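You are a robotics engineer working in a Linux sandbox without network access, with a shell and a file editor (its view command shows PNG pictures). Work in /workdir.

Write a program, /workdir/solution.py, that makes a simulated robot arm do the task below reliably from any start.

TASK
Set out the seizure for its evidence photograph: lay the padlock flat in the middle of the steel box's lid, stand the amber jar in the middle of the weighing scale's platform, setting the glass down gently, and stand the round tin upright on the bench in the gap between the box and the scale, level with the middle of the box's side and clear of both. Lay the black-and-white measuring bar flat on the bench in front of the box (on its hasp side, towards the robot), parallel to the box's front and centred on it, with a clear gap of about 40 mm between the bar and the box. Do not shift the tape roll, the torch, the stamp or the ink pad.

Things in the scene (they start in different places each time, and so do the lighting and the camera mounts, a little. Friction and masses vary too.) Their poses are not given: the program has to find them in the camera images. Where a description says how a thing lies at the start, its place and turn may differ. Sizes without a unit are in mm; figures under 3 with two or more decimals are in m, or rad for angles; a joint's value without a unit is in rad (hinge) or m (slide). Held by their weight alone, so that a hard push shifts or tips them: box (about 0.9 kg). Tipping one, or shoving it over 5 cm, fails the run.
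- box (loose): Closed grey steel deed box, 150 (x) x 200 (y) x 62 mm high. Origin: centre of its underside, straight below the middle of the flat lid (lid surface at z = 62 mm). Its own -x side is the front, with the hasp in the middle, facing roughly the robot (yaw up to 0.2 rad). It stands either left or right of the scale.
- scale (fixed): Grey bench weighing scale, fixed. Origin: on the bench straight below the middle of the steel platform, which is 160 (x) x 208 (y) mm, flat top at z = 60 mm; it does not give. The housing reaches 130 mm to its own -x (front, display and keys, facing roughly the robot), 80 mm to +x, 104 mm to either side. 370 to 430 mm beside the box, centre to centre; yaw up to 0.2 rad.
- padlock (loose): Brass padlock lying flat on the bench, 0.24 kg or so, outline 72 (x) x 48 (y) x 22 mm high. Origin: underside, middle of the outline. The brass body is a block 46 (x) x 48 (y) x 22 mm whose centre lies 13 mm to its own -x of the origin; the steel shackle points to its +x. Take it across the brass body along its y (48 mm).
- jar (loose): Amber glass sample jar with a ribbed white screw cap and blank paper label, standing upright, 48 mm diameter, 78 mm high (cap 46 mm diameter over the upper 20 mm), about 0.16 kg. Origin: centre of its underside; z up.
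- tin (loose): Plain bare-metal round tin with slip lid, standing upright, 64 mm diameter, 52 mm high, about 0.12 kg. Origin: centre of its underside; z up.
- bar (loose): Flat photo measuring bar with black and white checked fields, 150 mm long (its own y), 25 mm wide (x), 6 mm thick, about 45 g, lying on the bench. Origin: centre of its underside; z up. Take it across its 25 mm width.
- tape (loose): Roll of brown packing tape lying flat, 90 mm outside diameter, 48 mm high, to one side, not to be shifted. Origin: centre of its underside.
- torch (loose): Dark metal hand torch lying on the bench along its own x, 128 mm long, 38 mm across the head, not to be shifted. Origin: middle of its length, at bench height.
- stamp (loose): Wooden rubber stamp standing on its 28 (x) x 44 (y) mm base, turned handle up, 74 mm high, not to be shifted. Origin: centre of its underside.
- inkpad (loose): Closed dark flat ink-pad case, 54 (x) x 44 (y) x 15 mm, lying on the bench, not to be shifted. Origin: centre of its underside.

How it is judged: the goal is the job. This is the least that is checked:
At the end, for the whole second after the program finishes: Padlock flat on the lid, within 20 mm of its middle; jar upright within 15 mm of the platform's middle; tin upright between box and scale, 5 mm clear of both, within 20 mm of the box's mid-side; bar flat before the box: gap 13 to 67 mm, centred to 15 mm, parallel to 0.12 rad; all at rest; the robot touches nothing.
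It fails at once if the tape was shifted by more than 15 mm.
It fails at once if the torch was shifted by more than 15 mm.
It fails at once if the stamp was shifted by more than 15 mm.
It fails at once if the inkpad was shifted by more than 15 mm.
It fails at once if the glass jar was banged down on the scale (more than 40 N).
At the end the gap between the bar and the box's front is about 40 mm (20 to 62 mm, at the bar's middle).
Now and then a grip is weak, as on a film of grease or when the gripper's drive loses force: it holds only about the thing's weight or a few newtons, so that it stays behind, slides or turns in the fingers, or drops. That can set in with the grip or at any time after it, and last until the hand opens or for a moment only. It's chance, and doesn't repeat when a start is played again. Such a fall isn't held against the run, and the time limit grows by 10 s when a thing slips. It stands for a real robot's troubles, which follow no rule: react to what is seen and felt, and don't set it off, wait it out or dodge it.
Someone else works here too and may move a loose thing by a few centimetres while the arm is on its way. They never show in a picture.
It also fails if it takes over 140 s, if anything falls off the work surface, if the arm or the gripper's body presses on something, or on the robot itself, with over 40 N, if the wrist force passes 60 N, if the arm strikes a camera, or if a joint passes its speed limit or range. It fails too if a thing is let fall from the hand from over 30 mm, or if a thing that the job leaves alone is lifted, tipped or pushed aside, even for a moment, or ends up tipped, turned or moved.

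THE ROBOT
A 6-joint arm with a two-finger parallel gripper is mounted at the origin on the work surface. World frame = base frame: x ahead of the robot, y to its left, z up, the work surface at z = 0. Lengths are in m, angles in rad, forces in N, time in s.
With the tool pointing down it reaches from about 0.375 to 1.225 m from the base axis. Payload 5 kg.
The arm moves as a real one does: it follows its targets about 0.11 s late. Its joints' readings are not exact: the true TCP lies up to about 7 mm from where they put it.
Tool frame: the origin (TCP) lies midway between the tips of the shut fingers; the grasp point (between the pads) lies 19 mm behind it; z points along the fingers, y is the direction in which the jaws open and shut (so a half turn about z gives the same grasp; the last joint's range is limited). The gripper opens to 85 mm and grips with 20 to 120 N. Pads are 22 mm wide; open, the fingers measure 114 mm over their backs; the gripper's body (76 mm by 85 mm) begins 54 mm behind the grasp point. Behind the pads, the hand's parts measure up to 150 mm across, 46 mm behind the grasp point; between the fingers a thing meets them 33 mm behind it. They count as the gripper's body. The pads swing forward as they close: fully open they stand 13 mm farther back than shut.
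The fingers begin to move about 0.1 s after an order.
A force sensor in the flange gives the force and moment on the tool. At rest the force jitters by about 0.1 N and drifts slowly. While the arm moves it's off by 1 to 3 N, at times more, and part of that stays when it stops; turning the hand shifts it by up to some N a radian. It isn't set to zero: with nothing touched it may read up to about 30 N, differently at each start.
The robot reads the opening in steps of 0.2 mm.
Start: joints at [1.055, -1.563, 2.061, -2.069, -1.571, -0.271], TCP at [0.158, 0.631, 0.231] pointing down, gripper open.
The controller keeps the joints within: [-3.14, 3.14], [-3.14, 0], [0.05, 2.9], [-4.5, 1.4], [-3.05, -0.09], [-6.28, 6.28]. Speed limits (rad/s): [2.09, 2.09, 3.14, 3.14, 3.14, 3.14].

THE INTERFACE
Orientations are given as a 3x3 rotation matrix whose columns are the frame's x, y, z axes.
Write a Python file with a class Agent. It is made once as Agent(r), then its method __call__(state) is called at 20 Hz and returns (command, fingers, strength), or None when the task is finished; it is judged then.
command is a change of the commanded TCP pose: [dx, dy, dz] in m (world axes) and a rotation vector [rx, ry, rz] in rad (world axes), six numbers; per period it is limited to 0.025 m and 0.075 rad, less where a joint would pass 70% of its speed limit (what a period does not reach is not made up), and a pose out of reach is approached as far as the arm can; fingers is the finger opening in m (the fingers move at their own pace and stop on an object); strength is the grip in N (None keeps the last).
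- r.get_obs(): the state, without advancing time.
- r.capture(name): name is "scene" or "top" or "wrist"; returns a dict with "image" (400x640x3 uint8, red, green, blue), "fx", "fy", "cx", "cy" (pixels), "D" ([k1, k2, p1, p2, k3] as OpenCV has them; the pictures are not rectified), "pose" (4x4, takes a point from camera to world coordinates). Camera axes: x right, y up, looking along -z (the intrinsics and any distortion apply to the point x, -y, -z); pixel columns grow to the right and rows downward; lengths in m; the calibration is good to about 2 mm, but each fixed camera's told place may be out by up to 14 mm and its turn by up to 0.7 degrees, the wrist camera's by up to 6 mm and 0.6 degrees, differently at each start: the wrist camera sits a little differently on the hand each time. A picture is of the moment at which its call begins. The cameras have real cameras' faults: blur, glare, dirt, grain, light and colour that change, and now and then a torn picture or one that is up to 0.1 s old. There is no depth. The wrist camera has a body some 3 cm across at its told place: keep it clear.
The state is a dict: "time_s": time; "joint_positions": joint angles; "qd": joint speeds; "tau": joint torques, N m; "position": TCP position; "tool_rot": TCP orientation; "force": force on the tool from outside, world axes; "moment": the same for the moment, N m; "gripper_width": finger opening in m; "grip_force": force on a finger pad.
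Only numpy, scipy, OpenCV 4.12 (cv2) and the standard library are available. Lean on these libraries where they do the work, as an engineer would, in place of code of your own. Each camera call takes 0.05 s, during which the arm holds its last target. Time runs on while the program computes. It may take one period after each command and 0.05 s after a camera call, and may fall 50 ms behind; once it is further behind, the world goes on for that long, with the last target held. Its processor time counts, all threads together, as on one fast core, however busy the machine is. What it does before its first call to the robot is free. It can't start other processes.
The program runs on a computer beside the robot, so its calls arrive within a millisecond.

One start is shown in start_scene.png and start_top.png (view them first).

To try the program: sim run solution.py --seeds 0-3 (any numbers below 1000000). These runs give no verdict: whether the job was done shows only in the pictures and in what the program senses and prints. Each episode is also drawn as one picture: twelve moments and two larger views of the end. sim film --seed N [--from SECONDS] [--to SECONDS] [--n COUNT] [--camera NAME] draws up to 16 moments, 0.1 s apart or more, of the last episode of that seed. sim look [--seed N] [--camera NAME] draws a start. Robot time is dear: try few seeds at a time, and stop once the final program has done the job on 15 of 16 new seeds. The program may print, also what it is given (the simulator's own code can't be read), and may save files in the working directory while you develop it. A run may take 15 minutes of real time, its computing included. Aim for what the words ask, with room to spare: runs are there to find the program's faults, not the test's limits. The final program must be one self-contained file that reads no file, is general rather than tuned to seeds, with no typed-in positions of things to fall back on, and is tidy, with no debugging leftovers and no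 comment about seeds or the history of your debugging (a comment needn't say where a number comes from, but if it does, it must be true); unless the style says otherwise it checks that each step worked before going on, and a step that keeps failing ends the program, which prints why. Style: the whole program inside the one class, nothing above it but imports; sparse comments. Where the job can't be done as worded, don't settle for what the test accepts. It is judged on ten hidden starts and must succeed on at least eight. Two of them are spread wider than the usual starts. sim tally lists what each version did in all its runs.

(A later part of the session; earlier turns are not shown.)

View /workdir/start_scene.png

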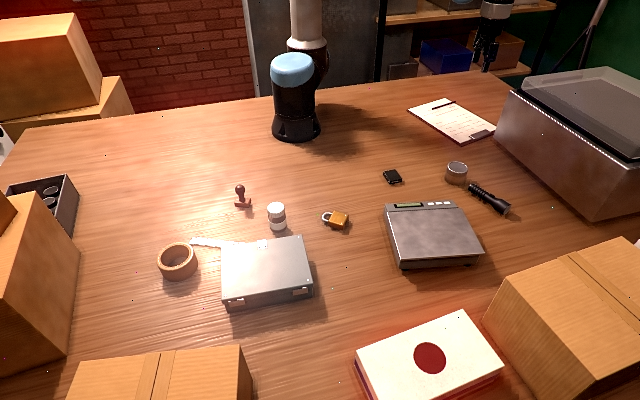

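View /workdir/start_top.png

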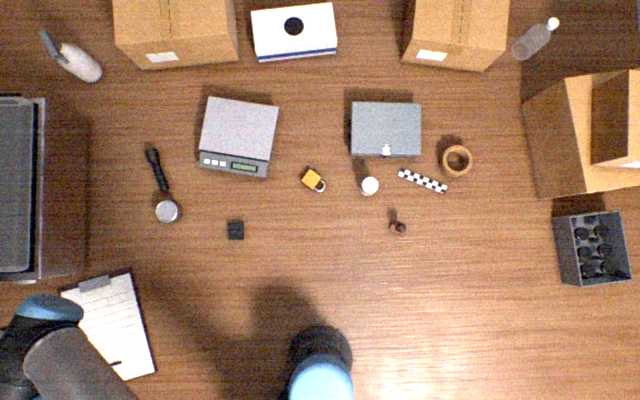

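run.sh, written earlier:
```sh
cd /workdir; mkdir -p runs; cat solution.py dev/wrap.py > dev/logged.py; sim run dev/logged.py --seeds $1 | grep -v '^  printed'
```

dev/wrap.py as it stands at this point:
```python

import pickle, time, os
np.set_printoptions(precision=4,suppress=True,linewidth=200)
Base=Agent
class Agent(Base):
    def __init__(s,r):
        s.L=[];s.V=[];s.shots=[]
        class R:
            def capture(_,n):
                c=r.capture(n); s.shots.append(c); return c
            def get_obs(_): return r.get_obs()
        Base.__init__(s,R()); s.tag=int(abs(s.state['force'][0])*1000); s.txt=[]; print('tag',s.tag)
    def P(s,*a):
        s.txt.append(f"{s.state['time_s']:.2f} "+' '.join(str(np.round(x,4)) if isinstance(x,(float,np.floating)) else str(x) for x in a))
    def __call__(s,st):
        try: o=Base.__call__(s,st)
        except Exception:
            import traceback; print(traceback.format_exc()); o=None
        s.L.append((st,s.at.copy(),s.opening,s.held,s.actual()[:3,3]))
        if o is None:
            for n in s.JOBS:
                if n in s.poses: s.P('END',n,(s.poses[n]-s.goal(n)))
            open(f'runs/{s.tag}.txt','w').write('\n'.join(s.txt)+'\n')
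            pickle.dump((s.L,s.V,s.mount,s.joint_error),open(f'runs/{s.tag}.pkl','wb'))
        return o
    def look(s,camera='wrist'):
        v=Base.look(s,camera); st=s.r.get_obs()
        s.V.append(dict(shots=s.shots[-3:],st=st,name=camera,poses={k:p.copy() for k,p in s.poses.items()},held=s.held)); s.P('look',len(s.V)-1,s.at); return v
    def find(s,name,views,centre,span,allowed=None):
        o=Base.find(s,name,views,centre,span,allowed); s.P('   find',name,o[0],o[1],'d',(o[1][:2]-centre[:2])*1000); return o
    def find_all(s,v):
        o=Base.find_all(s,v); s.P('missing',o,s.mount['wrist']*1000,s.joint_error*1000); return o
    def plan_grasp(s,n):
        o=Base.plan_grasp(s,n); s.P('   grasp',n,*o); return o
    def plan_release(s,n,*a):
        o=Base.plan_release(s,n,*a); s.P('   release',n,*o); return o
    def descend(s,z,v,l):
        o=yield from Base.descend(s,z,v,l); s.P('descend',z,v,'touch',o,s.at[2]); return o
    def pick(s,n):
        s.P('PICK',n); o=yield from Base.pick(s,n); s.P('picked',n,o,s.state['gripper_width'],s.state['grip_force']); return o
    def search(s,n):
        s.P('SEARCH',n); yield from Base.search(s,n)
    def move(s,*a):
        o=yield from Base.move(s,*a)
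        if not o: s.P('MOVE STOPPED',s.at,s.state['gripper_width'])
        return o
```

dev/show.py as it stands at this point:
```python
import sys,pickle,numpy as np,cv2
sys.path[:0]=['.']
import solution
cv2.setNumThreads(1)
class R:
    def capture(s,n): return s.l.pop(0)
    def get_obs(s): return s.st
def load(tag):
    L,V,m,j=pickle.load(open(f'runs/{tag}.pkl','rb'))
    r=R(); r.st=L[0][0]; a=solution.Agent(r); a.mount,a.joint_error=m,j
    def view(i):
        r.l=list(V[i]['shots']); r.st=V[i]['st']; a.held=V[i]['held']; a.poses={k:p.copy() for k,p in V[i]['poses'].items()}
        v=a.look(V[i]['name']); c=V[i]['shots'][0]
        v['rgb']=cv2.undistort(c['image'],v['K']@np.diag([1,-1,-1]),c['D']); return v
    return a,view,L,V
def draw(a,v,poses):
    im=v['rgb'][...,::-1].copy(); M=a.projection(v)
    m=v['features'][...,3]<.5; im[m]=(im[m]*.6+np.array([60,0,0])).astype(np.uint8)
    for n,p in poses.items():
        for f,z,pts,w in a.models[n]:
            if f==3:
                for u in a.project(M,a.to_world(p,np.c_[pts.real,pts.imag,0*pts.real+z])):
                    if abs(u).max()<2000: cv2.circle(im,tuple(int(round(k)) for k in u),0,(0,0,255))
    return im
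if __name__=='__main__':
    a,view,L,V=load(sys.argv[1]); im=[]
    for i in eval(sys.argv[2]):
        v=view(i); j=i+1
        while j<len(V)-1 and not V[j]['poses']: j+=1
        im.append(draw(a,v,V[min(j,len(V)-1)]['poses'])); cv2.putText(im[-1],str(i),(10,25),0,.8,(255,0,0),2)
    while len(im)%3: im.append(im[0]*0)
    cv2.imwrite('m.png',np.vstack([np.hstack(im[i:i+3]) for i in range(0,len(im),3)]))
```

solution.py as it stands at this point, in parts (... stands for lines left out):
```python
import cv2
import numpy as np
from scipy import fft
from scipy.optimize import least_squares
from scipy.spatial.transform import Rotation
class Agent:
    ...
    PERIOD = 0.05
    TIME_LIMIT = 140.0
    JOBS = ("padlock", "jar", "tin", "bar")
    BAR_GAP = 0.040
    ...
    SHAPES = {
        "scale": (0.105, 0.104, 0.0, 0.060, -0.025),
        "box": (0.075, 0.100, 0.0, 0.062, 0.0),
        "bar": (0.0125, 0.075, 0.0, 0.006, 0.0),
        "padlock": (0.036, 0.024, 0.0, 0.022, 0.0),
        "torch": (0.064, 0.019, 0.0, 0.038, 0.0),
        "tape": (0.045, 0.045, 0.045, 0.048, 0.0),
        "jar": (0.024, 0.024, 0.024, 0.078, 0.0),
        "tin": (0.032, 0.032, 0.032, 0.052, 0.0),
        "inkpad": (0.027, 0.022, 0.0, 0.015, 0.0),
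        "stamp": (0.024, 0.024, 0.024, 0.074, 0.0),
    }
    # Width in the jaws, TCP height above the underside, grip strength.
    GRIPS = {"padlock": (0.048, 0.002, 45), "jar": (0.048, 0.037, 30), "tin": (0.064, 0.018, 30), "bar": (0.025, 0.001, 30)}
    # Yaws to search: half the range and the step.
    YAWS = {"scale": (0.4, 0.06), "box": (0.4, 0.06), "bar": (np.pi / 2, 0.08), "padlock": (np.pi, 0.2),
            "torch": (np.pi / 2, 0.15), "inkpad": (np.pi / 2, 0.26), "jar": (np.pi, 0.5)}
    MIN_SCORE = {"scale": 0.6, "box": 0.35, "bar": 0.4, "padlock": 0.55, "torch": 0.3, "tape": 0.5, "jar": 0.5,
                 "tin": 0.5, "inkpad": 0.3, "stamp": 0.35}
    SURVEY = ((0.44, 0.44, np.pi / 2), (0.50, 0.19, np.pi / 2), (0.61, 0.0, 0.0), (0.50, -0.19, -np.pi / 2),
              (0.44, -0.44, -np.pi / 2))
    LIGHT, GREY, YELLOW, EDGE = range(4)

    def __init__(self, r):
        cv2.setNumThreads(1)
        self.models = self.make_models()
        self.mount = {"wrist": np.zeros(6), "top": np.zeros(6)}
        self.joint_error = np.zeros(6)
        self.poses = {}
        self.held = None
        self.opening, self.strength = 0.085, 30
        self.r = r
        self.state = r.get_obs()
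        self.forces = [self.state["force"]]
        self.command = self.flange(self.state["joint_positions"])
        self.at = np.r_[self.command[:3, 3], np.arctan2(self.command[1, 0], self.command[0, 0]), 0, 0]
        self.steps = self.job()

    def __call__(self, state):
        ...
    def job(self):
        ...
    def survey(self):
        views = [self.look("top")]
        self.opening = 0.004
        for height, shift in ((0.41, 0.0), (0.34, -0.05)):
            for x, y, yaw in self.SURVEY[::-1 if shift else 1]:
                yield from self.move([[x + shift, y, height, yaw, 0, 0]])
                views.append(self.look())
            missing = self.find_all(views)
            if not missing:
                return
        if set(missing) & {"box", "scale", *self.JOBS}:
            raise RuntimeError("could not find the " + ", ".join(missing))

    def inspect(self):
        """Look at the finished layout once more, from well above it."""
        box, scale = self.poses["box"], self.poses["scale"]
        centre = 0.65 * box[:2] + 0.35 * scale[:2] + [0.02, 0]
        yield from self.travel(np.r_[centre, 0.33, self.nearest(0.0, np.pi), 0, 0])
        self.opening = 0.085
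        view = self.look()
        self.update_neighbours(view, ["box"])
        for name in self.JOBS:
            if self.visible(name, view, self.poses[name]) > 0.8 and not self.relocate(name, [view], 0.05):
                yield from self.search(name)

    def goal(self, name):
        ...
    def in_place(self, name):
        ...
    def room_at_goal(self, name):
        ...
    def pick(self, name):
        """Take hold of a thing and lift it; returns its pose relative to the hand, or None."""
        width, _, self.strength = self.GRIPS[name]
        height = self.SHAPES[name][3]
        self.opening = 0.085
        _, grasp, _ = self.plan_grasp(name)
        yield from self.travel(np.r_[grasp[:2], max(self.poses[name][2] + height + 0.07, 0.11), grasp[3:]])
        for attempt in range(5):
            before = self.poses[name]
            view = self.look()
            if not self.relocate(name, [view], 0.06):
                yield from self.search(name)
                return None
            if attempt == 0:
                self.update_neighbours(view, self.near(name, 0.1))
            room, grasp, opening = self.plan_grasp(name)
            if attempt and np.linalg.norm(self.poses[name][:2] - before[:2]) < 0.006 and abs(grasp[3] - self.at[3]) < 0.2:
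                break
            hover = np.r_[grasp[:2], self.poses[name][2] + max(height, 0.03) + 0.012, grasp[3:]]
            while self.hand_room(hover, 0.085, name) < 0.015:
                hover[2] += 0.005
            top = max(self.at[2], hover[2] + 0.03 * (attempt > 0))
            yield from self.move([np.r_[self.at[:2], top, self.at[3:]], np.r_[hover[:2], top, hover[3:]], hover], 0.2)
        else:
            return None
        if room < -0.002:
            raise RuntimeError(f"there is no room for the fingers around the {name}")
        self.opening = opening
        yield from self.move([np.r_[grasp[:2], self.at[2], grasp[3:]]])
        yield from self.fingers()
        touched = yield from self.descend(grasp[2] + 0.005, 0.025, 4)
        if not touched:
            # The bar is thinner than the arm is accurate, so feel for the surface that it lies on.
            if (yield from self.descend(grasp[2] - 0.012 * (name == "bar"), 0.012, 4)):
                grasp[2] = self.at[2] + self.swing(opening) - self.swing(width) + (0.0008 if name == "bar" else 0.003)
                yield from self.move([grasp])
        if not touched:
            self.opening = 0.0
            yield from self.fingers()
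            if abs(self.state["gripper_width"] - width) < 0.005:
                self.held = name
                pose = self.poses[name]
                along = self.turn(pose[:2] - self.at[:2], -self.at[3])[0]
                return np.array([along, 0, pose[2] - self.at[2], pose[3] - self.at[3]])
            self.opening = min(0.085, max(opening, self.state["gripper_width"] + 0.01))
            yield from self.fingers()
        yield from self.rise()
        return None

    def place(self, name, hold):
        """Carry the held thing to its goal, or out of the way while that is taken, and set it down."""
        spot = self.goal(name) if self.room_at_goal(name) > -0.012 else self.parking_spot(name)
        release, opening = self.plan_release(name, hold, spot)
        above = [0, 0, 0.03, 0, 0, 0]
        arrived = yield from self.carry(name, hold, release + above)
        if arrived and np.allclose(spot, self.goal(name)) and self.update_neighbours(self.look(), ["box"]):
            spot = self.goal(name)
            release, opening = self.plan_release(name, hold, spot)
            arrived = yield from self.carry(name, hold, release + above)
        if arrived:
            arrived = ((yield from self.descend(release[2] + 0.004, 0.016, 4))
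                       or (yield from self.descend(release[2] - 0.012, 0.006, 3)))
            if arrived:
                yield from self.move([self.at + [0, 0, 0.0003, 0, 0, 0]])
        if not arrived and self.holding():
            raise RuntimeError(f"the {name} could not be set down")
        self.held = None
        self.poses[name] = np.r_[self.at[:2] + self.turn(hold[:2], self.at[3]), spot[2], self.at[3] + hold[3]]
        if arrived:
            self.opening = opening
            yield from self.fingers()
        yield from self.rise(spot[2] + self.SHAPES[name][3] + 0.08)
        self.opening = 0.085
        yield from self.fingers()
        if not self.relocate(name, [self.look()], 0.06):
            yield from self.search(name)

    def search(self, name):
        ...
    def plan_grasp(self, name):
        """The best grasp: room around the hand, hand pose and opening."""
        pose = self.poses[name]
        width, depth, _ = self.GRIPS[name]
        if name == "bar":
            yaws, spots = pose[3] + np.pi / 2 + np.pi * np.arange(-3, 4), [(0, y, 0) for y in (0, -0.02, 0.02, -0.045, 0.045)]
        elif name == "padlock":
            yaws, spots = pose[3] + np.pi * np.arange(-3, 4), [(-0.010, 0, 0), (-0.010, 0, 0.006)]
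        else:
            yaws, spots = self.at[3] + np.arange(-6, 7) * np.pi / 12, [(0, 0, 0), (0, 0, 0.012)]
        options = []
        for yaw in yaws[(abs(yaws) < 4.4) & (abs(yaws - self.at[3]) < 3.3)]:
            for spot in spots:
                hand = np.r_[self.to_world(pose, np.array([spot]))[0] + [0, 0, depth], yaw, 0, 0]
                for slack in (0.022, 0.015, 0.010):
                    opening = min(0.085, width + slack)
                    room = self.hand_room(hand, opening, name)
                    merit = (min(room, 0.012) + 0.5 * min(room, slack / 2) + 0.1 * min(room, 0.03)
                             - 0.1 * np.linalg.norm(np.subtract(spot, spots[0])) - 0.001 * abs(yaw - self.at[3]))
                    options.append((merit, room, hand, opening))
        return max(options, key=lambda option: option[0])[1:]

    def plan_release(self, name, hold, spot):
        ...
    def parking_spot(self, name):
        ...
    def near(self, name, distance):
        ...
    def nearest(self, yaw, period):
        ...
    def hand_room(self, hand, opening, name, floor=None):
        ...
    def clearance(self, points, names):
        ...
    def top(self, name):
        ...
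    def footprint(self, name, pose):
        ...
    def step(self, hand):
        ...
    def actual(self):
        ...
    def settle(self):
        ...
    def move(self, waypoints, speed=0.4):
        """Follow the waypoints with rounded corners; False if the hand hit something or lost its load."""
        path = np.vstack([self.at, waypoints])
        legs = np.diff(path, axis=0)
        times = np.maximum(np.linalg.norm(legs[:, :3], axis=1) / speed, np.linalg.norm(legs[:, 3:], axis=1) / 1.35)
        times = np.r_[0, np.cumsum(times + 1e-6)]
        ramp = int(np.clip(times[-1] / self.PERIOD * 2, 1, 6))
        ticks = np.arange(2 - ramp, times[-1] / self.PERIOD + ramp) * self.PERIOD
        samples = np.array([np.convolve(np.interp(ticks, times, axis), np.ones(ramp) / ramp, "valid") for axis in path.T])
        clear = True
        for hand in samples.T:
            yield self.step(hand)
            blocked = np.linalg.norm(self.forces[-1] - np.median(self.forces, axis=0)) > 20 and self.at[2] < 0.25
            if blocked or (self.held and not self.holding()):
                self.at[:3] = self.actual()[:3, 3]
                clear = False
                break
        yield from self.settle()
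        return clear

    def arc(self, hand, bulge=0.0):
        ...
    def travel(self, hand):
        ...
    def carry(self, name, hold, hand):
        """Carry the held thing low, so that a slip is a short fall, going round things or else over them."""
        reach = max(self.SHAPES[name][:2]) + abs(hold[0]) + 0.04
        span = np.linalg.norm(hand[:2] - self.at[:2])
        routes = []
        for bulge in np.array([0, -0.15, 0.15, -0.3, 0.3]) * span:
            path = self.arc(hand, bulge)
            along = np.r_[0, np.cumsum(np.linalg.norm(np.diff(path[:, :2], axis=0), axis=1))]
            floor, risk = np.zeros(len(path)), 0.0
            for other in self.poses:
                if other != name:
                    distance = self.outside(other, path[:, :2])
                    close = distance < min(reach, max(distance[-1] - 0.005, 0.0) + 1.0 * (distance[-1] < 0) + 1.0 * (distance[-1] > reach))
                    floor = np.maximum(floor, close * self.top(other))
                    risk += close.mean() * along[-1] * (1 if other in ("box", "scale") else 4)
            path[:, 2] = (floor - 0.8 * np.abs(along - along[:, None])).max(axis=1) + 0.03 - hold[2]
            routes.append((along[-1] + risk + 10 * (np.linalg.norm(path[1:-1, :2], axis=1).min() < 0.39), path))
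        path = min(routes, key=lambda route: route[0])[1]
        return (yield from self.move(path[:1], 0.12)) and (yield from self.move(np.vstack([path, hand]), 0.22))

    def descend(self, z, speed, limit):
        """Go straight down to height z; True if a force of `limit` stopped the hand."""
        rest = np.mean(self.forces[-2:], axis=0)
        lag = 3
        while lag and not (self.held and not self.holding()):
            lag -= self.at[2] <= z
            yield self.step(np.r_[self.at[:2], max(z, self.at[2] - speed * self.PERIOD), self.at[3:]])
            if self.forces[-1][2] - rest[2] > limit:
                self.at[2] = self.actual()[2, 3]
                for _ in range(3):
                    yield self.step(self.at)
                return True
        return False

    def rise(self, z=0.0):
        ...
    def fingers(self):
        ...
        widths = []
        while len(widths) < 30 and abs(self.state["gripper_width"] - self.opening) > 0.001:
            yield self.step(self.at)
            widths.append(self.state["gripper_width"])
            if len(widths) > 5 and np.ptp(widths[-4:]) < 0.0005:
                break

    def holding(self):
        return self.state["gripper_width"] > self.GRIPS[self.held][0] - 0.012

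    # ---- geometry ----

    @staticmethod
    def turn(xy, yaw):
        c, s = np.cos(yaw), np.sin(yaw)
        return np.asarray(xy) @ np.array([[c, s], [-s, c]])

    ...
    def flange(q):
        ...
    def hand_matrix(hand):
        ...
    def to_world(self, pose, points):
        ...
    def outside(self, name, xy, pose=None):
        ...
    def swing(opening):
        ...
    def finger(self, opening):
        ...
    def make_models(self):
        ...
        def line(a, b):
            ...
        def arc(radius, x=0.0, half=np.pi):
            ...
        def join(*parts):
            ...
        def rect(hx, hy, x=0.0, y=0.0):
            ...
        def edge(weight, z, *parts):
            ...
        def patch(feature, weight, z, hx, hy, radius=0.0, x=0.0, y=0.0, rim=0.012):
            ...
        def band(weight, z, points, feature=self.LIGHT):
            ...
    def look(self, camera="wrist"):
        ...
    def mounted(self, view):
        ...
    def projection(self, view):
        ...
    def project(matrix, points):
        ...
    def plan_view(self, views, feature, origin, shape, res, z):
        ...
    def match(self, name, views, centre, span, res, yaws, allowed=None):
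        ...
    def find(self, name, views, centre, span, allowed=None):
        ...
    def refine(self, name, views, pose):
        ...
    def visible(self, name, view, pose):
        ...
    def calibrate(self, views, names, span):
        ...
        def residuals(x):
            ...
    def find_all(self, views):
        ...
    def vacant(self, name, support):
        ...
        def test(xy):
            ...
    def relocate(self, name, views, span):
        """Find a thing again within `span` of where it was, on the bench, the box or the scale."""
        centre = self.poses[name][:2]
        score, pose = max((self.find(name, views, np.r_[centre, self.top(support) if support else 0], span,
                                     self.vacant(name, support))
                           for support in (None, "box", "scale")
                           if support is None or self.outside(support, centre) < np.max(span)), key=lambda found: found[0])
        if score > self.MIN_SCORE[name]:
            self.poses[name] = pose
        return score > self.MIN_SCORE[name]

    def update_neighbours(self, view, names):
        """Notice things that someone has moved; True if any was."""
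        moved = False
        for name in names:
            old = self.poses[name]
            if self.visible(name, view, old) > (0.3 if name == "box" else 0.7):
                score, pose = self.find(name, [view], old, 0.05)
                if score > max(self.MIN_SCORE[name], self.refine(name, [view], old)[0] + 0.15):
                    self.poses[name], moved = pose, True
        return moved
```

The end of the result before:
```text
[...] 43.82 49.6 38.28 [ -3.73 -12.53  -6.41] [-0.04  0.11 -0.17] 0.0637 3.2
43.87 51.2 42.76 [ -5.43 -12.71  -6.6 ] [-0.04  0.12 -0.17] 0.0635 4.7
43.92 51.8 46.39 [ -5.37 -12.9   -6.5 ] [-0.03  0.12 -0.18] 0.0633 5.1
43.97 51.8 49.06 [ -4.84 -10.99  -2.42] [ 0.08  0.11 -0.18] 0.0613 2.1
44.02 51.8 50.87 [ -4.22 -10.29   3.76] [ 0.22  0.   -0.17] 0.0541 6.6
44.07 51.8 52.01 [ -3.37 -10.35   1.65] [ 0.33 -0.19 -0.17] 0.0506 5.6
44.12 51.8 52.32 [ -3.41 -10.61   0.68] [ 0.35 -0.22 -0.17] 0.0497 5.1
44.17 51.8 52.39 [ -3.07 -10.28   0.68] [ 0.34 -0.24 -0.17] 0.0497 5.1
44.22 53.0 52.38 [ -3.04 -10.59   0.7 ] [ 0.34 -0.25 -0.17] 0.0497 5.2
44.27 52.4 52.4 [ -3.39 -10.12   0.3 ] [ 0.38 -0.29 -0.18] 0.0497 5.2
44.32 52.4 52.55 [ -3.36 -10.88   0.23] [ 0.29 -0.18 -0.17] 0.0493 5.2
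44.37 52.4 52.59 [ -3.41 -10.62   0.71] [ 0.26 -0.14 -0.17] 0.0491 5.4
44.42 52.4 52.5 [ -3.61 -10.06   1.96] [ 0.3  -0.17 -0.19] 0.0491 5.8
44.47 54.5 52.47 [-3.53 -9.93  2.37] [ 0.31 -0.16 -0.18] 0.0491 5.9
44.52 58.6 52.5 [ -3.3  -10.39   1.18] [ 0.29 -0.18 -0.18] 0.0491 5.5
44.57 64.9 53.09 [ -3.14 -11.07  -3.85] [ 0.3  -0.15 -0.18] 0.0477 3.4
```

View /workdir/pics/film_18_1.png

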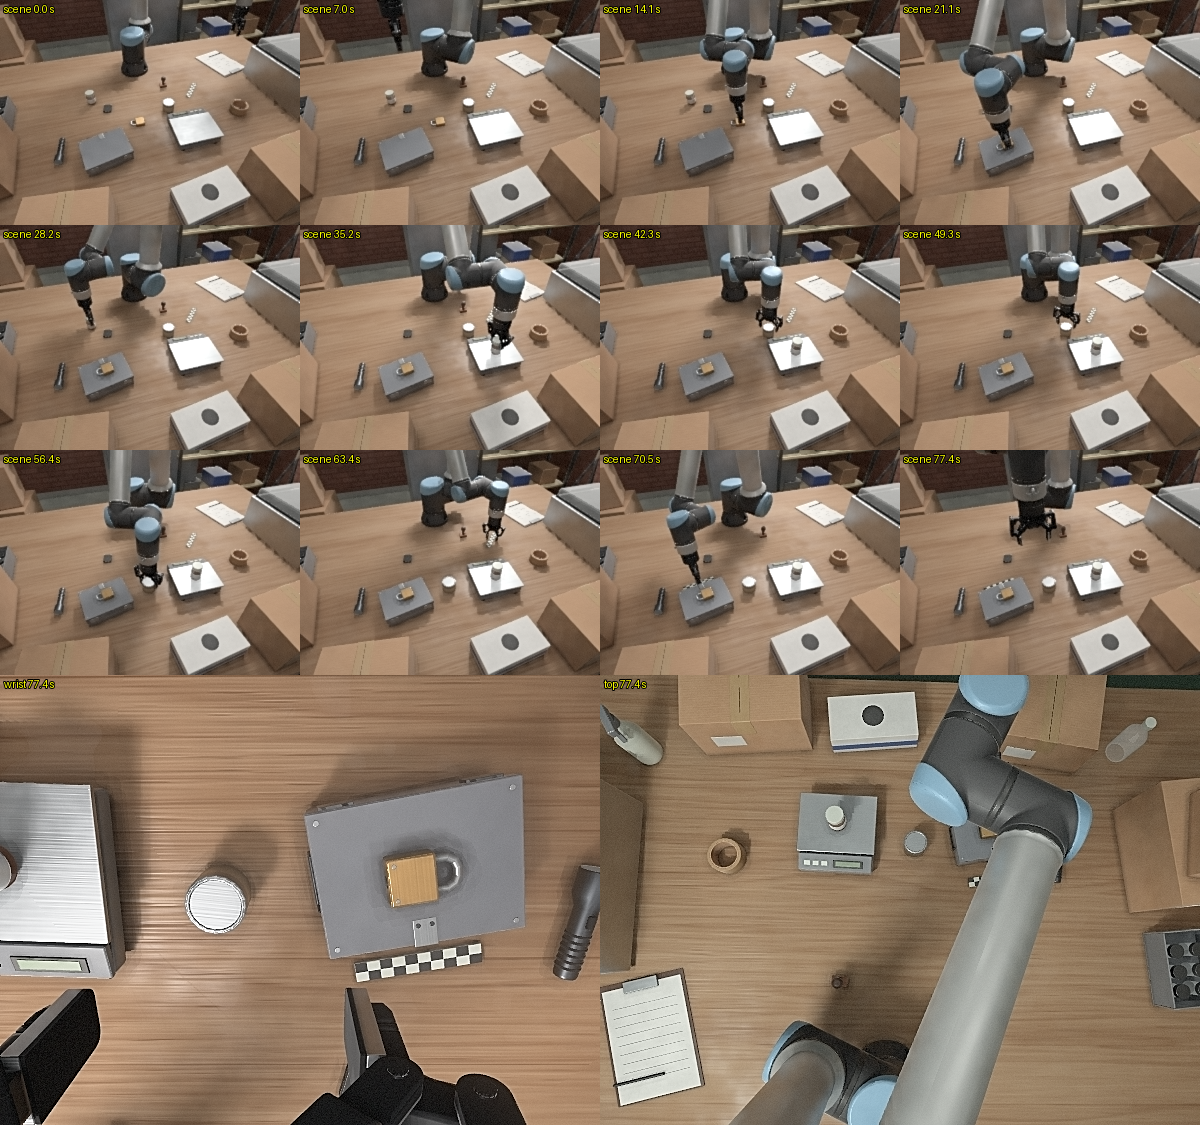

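```bash
cd /workdir; python3 - <<'E'
s=open('solution.py').read()
def cut(a,b,new):
    global s
    i=s.index(a); j=s.index(b,i); s=s[:i]+new+s[j:]
s=s.replace('"padlock": (0.048, 0.002, 45)','"padlock": (0.048, 0.005, 45)').replace('"bar": (0.025, 0.001, 30)','"bar": (0.025, 0.003, 30)')
s=s.replace('"bar": 0.4,','"bar": 0.3,').replace("(-0.010, 0, 0.006)","(-0.010, 0, 0.004)")
cut("        touched = yield from self.descend(grasp[2] + 0.005","            self.opening = 0.0\n",'''        touched = yield from self.descend(max(grasp[2], self.poses[name][2] + 0.009), 0.025)
        if not touched:
            # The bar is thinner than the arm is accurate, so feel for the surface that it lies on.
            if (yield from self.descend(grasp[2] - 0.010 * (name == "bar"), 0.004)):
                grasp[2] = self.at[2] + self.swing(opening) - self.swing(width) + (0.0005 if name == "bar" else 0.002)
                yield from self.move([grasp])
''')
s=s.replace("                self.held = name\n","                self.held, self.held_width = name, self.state[\"gripper_width\"]\n")
s=s.replace("        self.held = None\n        self.opening, self","        self.held, self.held_width = None, 0.0\n        self.opening, self")
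cut("        if arrived:\n            arrived = (","        yield from self.rise(spot[2]",'''        level = release[2]
        if not arrived:
            floor = self.floor_under(name)
            print(f"The {name} is not held firmly; it will be taken afresh.")
            spot[2] = 0.0 if floor is None else floor
            level = spot[2] - hold[2]
        if not (yield from self.descend(level + 0.004, 0.016)):
            yield from self.descend(level - 0.008, 0.005)
        self.held = None
        self.poses[name] = np.r_[self.at[:2] + self.turn(hold[:2], self.at[3]), spot[2], self.at[3] + hold[3]]
        if self.state["gripper_width"] > 0.004:
            self.opening = opening
            yield from self.fingers()
''')
cut("            if blocked or (self.held","                self.at[:3] = self.actual()",'''            if blocked or self.dropped() or (self.slipping() and self.floor_under(self.held) is not None):
''')
cut("        reach = max(self.SHAPES[name][:2]) + abs","        span = np.linalg.norm(hand",'''        outline = self.footprint(name, hold)[:, :2] @ [1, 1j]
''')
cut("            floor, risk = np.zeros","            path[:, 2] = (floor",'''            swept = path[:, :2] @ [[1], [1j]] + outline * np.exp(1j * path[:, 3:4])
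            floor, risk = np.zeros(len(path)), 0.0
            for other in self.poses:
                if other != name:
                    close = self.outside(other, np.dstack([swept.real, swept.imag])).min(axis=1) < 0.033
                    floor = np.maximum(floor, close * self.top(other))
                    risk += close.mean() * along[-1] * (1 if other in ("box", "scale") else 4)
''')
cut("    def descend(","    def rise(",'''    def descend(self, z, speed):
        """Go straight down to height z; True if the hand or its load touched something on the way."""
        rest = np.mean(self.forces[-2:], axis=0)
        lag = 3 * (self.at[2] > z)
        while lag and not self.dropped():
            lag -= self.at[2] <= z
            yield self.step(np.r_[self.at[:2], max(z, self.at[2] - speed * self.PERIOD), self.at[3:]])
            if self.forces[-1][2] - rest[2] > 3.5:
                contact = self.actual()[2, 3]
                for rebound in (2 * speed * self.PERIOD, 0.0002, 0.0002, 0.0002):
                    yield self.step(np.r_[self.at[:2], contact + rebound, self.at[3:]])
                return True
        return False

''')
cut("    def holding(","    # ---- geometry",'''    def dropped(self):
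        return self.held is not None and self.state["gripper_width"] < 0.004

    def slipping(self):
        return self.held is not None and (self.state["grip_force"] < 0.4 * self.strength
                                          or abs(self.state["gripper_width"] - self.held_width) > 0.0012)

    def floor_under(self, name):
        """Height of the surface below the hand if the named thing could be set down there, else None."""
        xy, radius = self.actual()[:2, 3], max(self.SHAPES[name][:2])
        floor = 0.0
        for other in self.poses:
            distance = self.outside(other, xy)
            if other in ("box", "scale") and distance < -radius:
                floor = self.top(other)
            elif other != name and distance < radius + 0.015:
                return None
        return floor

''')
cut("        if score > self.MIN_SCORE[name]:\n            self.poses[name] = pose","    def update_neigh",'''        expected = np.linalg.norm(pose[:3] - self.poses[name][:3]) < 0.006
        found = score > self.MIN_SCORE[name] * (0.7 if expected else 1)
        if found:
            self.poses[name] = pose
        return found

''')
cut("        centre = 0.65 * box","        self.opening = 0.085",'''        yaw = self.nearest(0.0, np.pi)
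        yield from self.travel(np.r_[(box[:2] + scale[:2]) / 2 - [0.03, 0], 0.38, yaw, 0, 0])
''')
open('solution.py','w').write(s)
s=open('dev/wrap.py').read()
s=s.replace("s,z,v,l","s,z,v")
s=s.replace("        if o is None:\n","        if o is None or np.linalg.norm(st['force']-s.forces[0])>45:\n")
open('dev/wrap.py','w').write(s)
E
cat > dev/brief.sh <<'E'
for t in "$@"; do echo == $t; grep -v 'grasp\|look\|^[0-9.]* *find .* -9.0\|touch False' /workdir/runs/$t.txt | tail -n +11; done
E
sh dev/run.sh 3-8
```

```text
seed 3: ran (70.6 s, 3.1 s of it while the program computed)
  peaks (forces smoothed over 0.04 s; joint_speed as a share of its limit): {'wrist_N': 16.92, 'joint_speed': 0.58}; upsets: ['padlock was moved 25 mm at 11.6 s']
    tag 7525
    Done: all four things are in place.
seed 4: stopped at 85.39 s: the program stopped with an error, or used up its computing time (85.39 s, 3.44 s of it while the program computed)
  peaks (forces smoothed over 0.04 s; joint_speed as a share of its limit): {'wrist_N': 23.17, 'joint_speed': 0.52}
    Traceback (most recent call last):
      File "/workdir/dev/logged.py", line 783, in __call__
        pickle.dump((s.L,s.V,s.mount,s.joint_error),open(f'runs/{s.tag}.pkl','wb'))
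        ~~~~~~~~~~~^^^^^^^^^^^^^^^^^^^^^^^^^^^^^^^^^^^^^^^^^^^^^^^^^^^^^^^^^^^^^^^^
    OSError: [Errno 27] File too large
    tag 18895
    The padlock is not held firmly; it will be taken afresh.
    The tin is not held firmly; it will be taken afresh.
    Done: all four things are in place.
seed 5: ran (68.05 s, 3.4 s of it while the program computed)
  peaks (forces smoothed over 0.04 s; joint_speed as a share of its limit): {'wrist_N': 16.52, 'joint_speed': 0.64}
    tag 3503
    Done: all four things are in place.
seed 6: ran (70.92 s, 3.77 s of it while the program computed)
  peaks (forces smoothed over 0.04 s; joint_speed as a share of its limit): {'wrist_N': 12.6, 'joint_speed': 0.43}
    tag 8141
    Done: all four things are in place.
seed 7: ran (71.53 s, 2.88 s of it while the program computed)
  peaks (forces smoothed over 0.04 s; joint_speed as a share of its limit): {'wrist_N': 9.78, 'joint_speed': 0.53}
    tag 4459
    Done: all four things are in place.
seed 8: ran (72.36 s, 3.86 s of it while the program computed)
  peaks (forces smoothed over 0.04 s; joint_speed as a share of its limit): {'wrist_N': 12.63, 'joint_speed': 0.52}; upsets: ['padlock was moved 16 mm at 12.8 s']
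    tag 392
    Done: all four things are in place.
seed 3 drawn, picture: /workdir/pics/film_24_3.png
seed 4 drawn, picture: /workdir/pics/film_24_4.png
seed 5 drawn, picture: /workdir/pics/film_24_5.png
seed 6 drawn, picture: /workdir/pics/film_24_6.png
seed 7 drawn, picture: /workdir/pics/film_24_7.png
seed 8 drawn, picture: /workdir/pics/film_24_8.png
6 run
```

```bash
cd /workdir; python3 - <<'E'
s=open('dev/wrap.py').read()
s=s.replace("            pickle.dump((s.L,s.V,s.mount,s.joint_error),open(f'runs/{s.tag}.pkl','wb'))","""            for v in s.V:
                if 'shots' in v:
                    a,b,c=(k['image'] for k in v['shots']); v['shot']=dict(v.pop('shots')[-1],image=np.maximum(np.minimum(a,b),np.minimum(np.maximum(a,b),c)))
            pickle.dump((s.L,s.V,s.mount,s.joint_error),open(f'runs/{s.tag}.pkl','wb'))""")
open('dev/wrap.py','w').write(s)
s=open('dev/show.py').read()
s=s.replace("r.l=list(V[i]['shots']);","S=V[i].get('shots') or [V[i]['shot']]*3; r.l=list(S);").replace("c=V[i]['shots'][0]","c=S[0]")
open('dev/show.py','w').write(s)
E
rm runs/18895.pkl; sh dev/brief.sh 18895 8141 4459; grep -h 'END\|missing' runs/{7525,3503,392}.txt; grep -h "descend -0.007" runs/*.txt;  grep -h "grasp" runs/*.txt | sort -k4 -n | head
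```

View /workdir/pics/film_24_4.png

```text
== 18895
7.85 missing [] [ 1.482  -2.402   1.454  -1.465  -0.9686 -4.8905] [ 0.     -0.0122  0.9628  1.1372 -0.3004  0.    ]
7.85 PICK padlock
11.88    find padlock 1.102 [ 0.5203 -0.3324  0.      2.032 ] d [0. 0.]
11.88    find torch 0.7727 [ 0.601 -0.397  0.     0.3  ] d [8. 0.]
12.93    find padlock 1.0003 [ 0.5203 -0.3324  0.      2.032 ] d [0. 0.]
16.48 picked padlock [-0.01    0.     -0.005   3.1416] 0.047 47.9219
16.48    release padlock [ 0.6332  0.2643  0.067  -1.7412  0.      0.    ] 0.068
16.77 MOVE STOPPED [ 0.5247 -0.3413  0.0055 -1.1096  0.      0.    ] 0.0479
17.88 descend -0.003 0.005 touch True 0.0017
19.38    find padlock 1.1145 [ 0.5192 -0.3334  0.      2.032 ] d [-1. -1.]
19.38 PICK padlock
19.98    find padlock 1.0981 [ 0.5192 -0.3334  0.      2.032 ] d [0. 0.]
19.98    find torch 0.7688 [ 0.601 -0.397  0.     0.3  ] d [8. 0.]
21.03    find padlock 1.0116 [ 0.5192 -0.3334  0.      2.032 ] d [0. 0.]
24.58 picked padlock [-0.01    0.     -0.005   3.1416] 0.047 48.0795
24.58    release padlock [ 0.6332  0.2643  0.067  -1.7412  0.      0.    ] 0.068
29.03    find box 0.503 [ 0.6334  0.2757  0.     -0.1704] d [-1.5  1.5]
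31.93 descend 0.059 0.005 touch True 0.0683
33.38    find padlock 1.0858 [0.6339 0.2732 0.062  1.4   ] d [-1. -1.]
33.38 PICK jar
34.97    find jar 1.0324 [ 0.4556  0.03    0.     -1.5   ] d [0. 1.]
35.98    find jar 1.0113 [ 0.4556  0.029   0.     -1.58  ] d [ 0. -1.]
39.19 picked jar [ 0.      0.     -0.037  -0.1006] 0.0471 29.8772
39.19    release jar [ 0.621  -0.1296  0.097  -1.5998  0.      0.    ] 0.068
44.69 descend 0.089 0.005 touch True 0.0988
46.19    find jar 0.967 [ 0.62   -0.1286  0.06   -1.76  ] d [-1.  1.]
46.19 PICK tin
48.41    find tin 1.2488 [0.365  0.3087 0.     0.    ] d [-2.  2.]
49.36    find tin 1.2304 [0.365  0.3087 0.     0.    ] d [0. 0.]
52.21 picked tin [ 0.      0.     -0.018   1.5998] 0.0633 31.7858
52.21    release tin [ 0.6012  0.0781  0.018  -1.5998  0.      0.    ] 0.084
52.96 MOVE STOPPED [ 0.3651  0.3087  0.0444 -1.5998  0.      0.    ] 0.063
54.61 descend 0.022 0.016 touch True 0.0232
55.91    find tin 1.2468 [0.3641 0.3087 0.     0.    ] d [-1.  0.]
55.91 PICK tin
56.83    find tin 1.2402 [0.3641 0.3087 0.     0.    ] d [0. 0.]
57.77    find tin 1.2409 [0.3641 0.3087 0.     0.    ] d [0. 0.]
60.62 picked tin [ 0.      0.     -0.018   1.5998] 0.0633 31.7817
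60.62    release tin [ 0.6012  0.0781  0.018  -1.5998  0.      0.    ] 0.084
66.47 descend 0.01 0.005 touch True 0.0194
67.72    find tin 1.2406 [0.6002 0.0781 0.     0.    ] d [-1.  0.]
67.72 PICK bar
69.62    find bar 1.082 [0.3997 0.1605 0.     1.2928] d [-1.  1.]
70.67    find bar 1.0913 [0.3997 0.1595 0.     1.3056] d [ 0. -1.]
75.22 descend -0.007 0.004 touch True 0.0005
75.97 picked bar [ 0.      0.     -0.0034  1.5708] 0.0238 29.1339
75.97    release bar [ 0.5093  0.2958  0.009  -1.7412 -0.0475 -0.2759] 0.035
81.47 descend 0.001 0.005 touch True 0.0091
83.38    find bar 1.0734 [ 0.5093  0.2968  0.     -0.1856] d [0. 1.]
83.38    find bar 0.1289 [ 0.5633  0.2618  0.062  -0.1728] d [ 54. -34.]
85.24    find box 0.8566 [ 0.6349  0.2757  0.     -0.1608] d [0.  1.5]
85.24    find padlock 1.0025 [0.6359 0.2742 0.062  1.4   ] d [2. 1.]
85.24    find jar 1.095 [ 0.622  -0.1296  0.06    1.5   ] d [ 2. -1.]
85.24    find tin 1.1795 [0.6022 0.0801 0.     0.    ] d [2. 2.]
85.24    find bar 0.983 [ 0.5113  0.2958  0.     -0.1856] d [ 2. -1.]
85.24 END padlock [0.001  0.     0.     1.5704]
85.24 END jar [0.001  0.     0.     1.6296]
85.24 END tin [0.001 0.002 0.    0.   ]
85.24 END bar [ 0.002   0.      0.     -0.0152]
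== 8141
7.90 missing [] [ 0.4682  0.3431 -1.6066  0.4753 -0.3899 -1.0514] [0.     0.5854 1.0419 0.7566 0.4706 0.    ]
7.90 PICK padlock
13.27    find padlock 0.9854 [0.383  0.1891 0.     0.832 ] d [0. 1.]
14.27    find padlock 0.9341 [0.384  0.1901 0.     0.8   ] d [1. 1.]
17.82 picked padlock [-0.01    0.     -0.005   3.1416] 0.0471 45.6134
17.82    release padlock [ 0.6488  0.2489  0.067  -1.6212  0.      0.    ] 0.068
20.52    find box 0.4076 [ 0.6493  0.2574  0.     -0.0504] d [ 0.  -1.5]
23.23 descend 0.059 0.005 touch True 0.0694
24.68    find padlock 0.9337 [0.6483 0.2579 0.062  1.536 ] d [-1. -1.]
24.68 PICK jar
26.96    find jar 0.7977 [ 0.4042 -0.2678  0.     -1.42  ] d [0. 0.]
26.96    find inkpad 0.5575 [ 0.3244 -0.2289  0.     -0.26  ] d [-4. -3.]
27.97    find jar 1.0094 [ 0.4042 -0.2668  0.     -1.82  ] d [0. 1.]
31.18 picked jar [ 0.      0.     -0.037  -0.1988] 0.047 29.9552
31.18    release jar [ 0.6658 -0.1349  0.097  -1.6938  0.      0.    ] 0.068
36.68 descend 0.089 0.005 touch True 0.0989
38.18    find jar 0.7624 [ 0.6648 -0.1359  0.06   -2.08  ] d [-1. -1.]
38.18 PICK tin
39.74    find tin 0.8972 [ 0.4107 -0.1283  0.      0.    ] d [-1.  0.]
40.74    find tin 1.0213 [ 0.4117 -0.1283  0.      0.    ] d [1. 0.]
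43.59 picked tin [ 0.      0.     -0.018   1.6938] 0.0633 31.66
43.59    release tin [ 0.6396  0.0652  0.018  -1.6938  0.      0.    ] 0.084
49.29 descend 0.01 0.005 touch True 0.0197
50.54    find tin 0.9685 [0.6376 0.0662 0.     0.    ] d [-2.  1.]
50.54 PICK bar
52.59    find bar 0.9878 [ 0.306   0.3542  0.     -0.4384] d [1. 0.]
52.59    find stamp 0.3872 [0.343 0.269 0.    0.   ] d [ 3. -3.]
53.65    find bar 0.7832 [ 0.305   0.3542  0.     -0.4288] d [-1.  0.]
58.15 descend -0.007 0.004 touch True 0.0007
58.85 picked bar [ 0.02    0.     -0.0036  1.5708] 0.0238 29.213
58.85    release bar [ 0.523   0.2853  0.0092 -1.6212 -0.0141 -0.2796] 0.035
65.30 descend 0.0012 0.005 touch True 0.0088
67.20    find bar 0.7567 [ 0.522   0.2654  0.     -0.0416] d [0. 0.]
67.20    find bar 0.1458 [ 0.574   0.2194  0.062  -1.52  ] d [ 52. -46.]
69.15    find box 0.7871 [ 0.6478  0.2604  0.     -0.0504] d [-1.5  1.5]
69.15    find padlock 0.9686 [0.6503 0.2589 0.062  1.504 ] d [2. 1.]
69.15    find jar 0.944 [ 0.6678 -0.1399  0.06    2.32  ] d [ 3. -4.]
69.15    find tin 0.9434 [0.6396 0.0652 0.     0.    ] d [ 2. -1.]
69.15    find bar 0.9261 [ 0.523   0.2664  0.     -0.0544] d [1. 1.]
69.15 END padlock [0.001  0.     0.     1.5544]
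69.15 END jar [ 0.002 -0.005  0.     2.38 ]
69.15 END tin [0. 0. 0. 0.]
69.15 END bar [ 0.001  0.001  0.    -0.004]
== 4459
7.85 missing [] [ 1.4728  0.227  -0.6891  2.0765  2.1566 -1.7255] [0.     0.2133 0.3679 0.2492 0.3053 0.    ]
7.85 PICK padlock
12.66    find padlock 1.1762 [ 0.5107  0.3019  0.     -1.704 ] d [2. 0.]
13.66    find padlock 1.1345 [ 0.5097  0.3019  0.     -1.736 ] d [-1.  0.]
17.26 picked padlock [ 0.01   0.    -0.005  0.   ] 0.0471 47.2707
17.26    release padlock [ 0.6322 -0.2676  0.067  -1.6812  0.      0.    ] 0.068
21.56    find box 0.3095 [ 0.6296 -0.2956  0.     -0.108 ] d [ -1.5 -18. ]
24.41 descend 0.059 0.005 touch True 0.0684
25.81    find padlock 1.033 [ 0.6331 -0.2766  0.062  -1.664 ] d [2. 1.]
25.81 PICK jar
27.39    find jar 1.1702 [ 0.4786 -0.3193  0.     -3.    ] d [-1. -1.]
27.39    find torch 0.459 [ 0.549 -0.436  0.    -0.252] d [-9.  3.]
28.42    find jar 1.0845 [ 0.4796 -0.3193  0.     -2.92  ] d [1. 0.]
31.64 picked jar [ 0.      0.     -0.037  -0.1916] 0.0471 30.6163
31.64    release jar [ 0.6386  0.111   0.097  -2.8204  0.      0.    ] 0.068
38.04 descend 0.089 0.005 touch True 0.0982
39.54    find jar 0.977 [0.6386 0.109  0.06   3.4   ] d [ 0. -2.]
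39.54 PICK tin
41.02    find tin 0.7947 [0.4386 0.1436 0.     0.    ] d [ 2. -1.]
41.02    find stamp 0.7016 [0.341 0.22  0.    0.   ] d [-3.  2.]
42.02    find tin 0.8247 [0.4376 0.1436 0.     0.    ] d [-1.  0.]
44.87 picked tin [ 0.      0.     -0.018   2.8204] 0.0633 32.0306
44.87    release tin [ 0.6524 -0.0857  0.018  -2.2968  0.      0.    ] 0.084
50.97 descend 0.01 0.005 touch True 0.0199
52.22    find tin 0.8137 [ 0.6554 -0.0867  0.      0.    ] d [ 3. -1.]
52.22 PICK bar
53.62    find bar 0.952 [ 0.4638 -0.0374  0.     -0.3072] d [ 1. -1.]
54.67    find bar 0.9519 [ 0.4638 -0.0374  0.     -0.3072] d [0. 0.]
59.02 descend -0.007 0.004 touch True 0.0012
59.72 picked bar [ 0.      0.     -0.0042  1.5708] 0.0238 29.2047
59.72    release bar [ 0.5044 -0.2635  0.0098 -1.6812 -0.0308 -0.2783] 0.035
65.97 descend 0.0018 0.005 touch True 0.0091
67.87    find bar 0.909 [ 0.5064 -0.2635  0.     -0.1184] d [2. 0.]
67.87    find bar 0.1846 [ 0.5554 -0.3115  0.062  -1.4816] d [ 51. -48.]
69.83    find box 0.5382 [ 0.6296 -0.2986  0.     -0.1104] d [ -1.5 -21. ]
69.83    find padlock 0.9275 [ 0.6331 -0.2796  0.062  -1.632 ] d [ 0. -3.]
69.83    find jar 0.9795 [ 0.6396  0.11    0.06   -2.58  ] d [1. 1.]
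69.83    find tin 0.8417 [ 0.6554 -0.0877  0.      0.    ] d [ 0. -1.]
69.83    find bar 0.9159 [ 0.5064 -0.2655  0.     -0.1056] d [ 0. -2.]
69.83 END padlock [ 0.002  -0.002   0.     -1.5216]
69.83 END jar [ 0.001  -0.001   0.     -2.7096]
69.83 END tin [ 0.003 -0.002  0.     0.   ]
69.83 END bar [ 0.002  -0.002   0.      0.0048]
7.85 missing [] [ 3.0195 -0.6606  0.3961  1.7426  0.3909 -2.3212] [0.     0.1382 0.5955 0.649  0.2944 0.    ]
68.88 END padlock [-0.001  -0.002   0.      0.0008]
68.88 END jar [ 0.      0.002   0.     -1.6208]
68.88 END tin [ 0.001 -0.002  0.     0.   ]
68.88 END bar [-0.     -0.001   0.      0.0072]
7.90 missing [] [ 0.6411 -3.7591  0.1216 -4.6121  0.5324 -0.8256] [ 0.      0.0277  0.4737  0.5841 -0.289   0.    ]
66.36 END padlock [ 0.     -0.002   0.     -3.1408]
66.36 END jar [ 0.001  -0.001   0.     -0.8104]
66.36 END tin [-0.001 -0.001  0.     0.   ]
66.36 END bar [-0.001  -0.001   0.     -0.0272]
7.85 missing [] [ 1.3227  0.7137 -0.0733  0.9081 -0.3363  2.6421] [ 0.      0.4041  0.5338  0.5131 -0.5595  0.    ]
70.62 END padlock [ 0.002   0.      0.     -1.5744]
70.62 END jar [ 0.     -0.004   0.      1.2904]
70.62 END tin [ 0.001 -0.001  0.     0.   ]
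70.62 END bar [ 0.001  -0.001   0.     -0.0048]
75.22 descend -0.007 0.004 touch True 0.0005
56.75 descend -0.007 0.004 touch True 0.0011
58.37 descend -0.007 0.004 touch True 0.0019
59.02 descend -0.007 0.004 touch True 0.0012
59.47 descend -0.007 0.004 touch True 0.002
58.15 descend -0.007 0.004 touch True 0.0007
14.27    grasp padlock 0.0072 [ 0.377   0.183   0.005  -2.3416  0.      0.    ] 0.058
13.27    grasp padlock 0.0093 [ 0.3763  0.1818  0.005  -2.3096  0.      0.    ] 0.058
7.90    grasp padlock 0.0103 [ 0.3763  0.1808  0.005  -2.3096  0.      0.    ] 0.058
7.90    grasp padlock 0.0103 [ 0.3763  0.1808  0.005  -2.3096  0.      0.    ] 0.058
7.85    grasp padlock 0.0106 [ 0.5438 -0.0416  0.008  -2.2776  0.      0.    ] 0.07
7.85    grasp padlock 0.0106 [ 0.5438 -0.0416  0.008  -2.2776  0.      0.    ] 0.07
23.79    grasp bar 0.0116 [ 0.4287 -0.1743  0.003  -1.542   0.      0.    ] 0.035
40.01    grasp bar 0.0116 [ 0.4287 -0.1743  0.003  -1.542   0.      0.    ] 0.035
52.57    grasp bar 0.0116 [ 0.4287 -0.1743  0.003  -1.542   0.      0.    ] 0.035
52.57    grasp bar 0.0116 [ 0.4287 -0.1743  0.003  -1.542   0.      0.    ] 0.035
```

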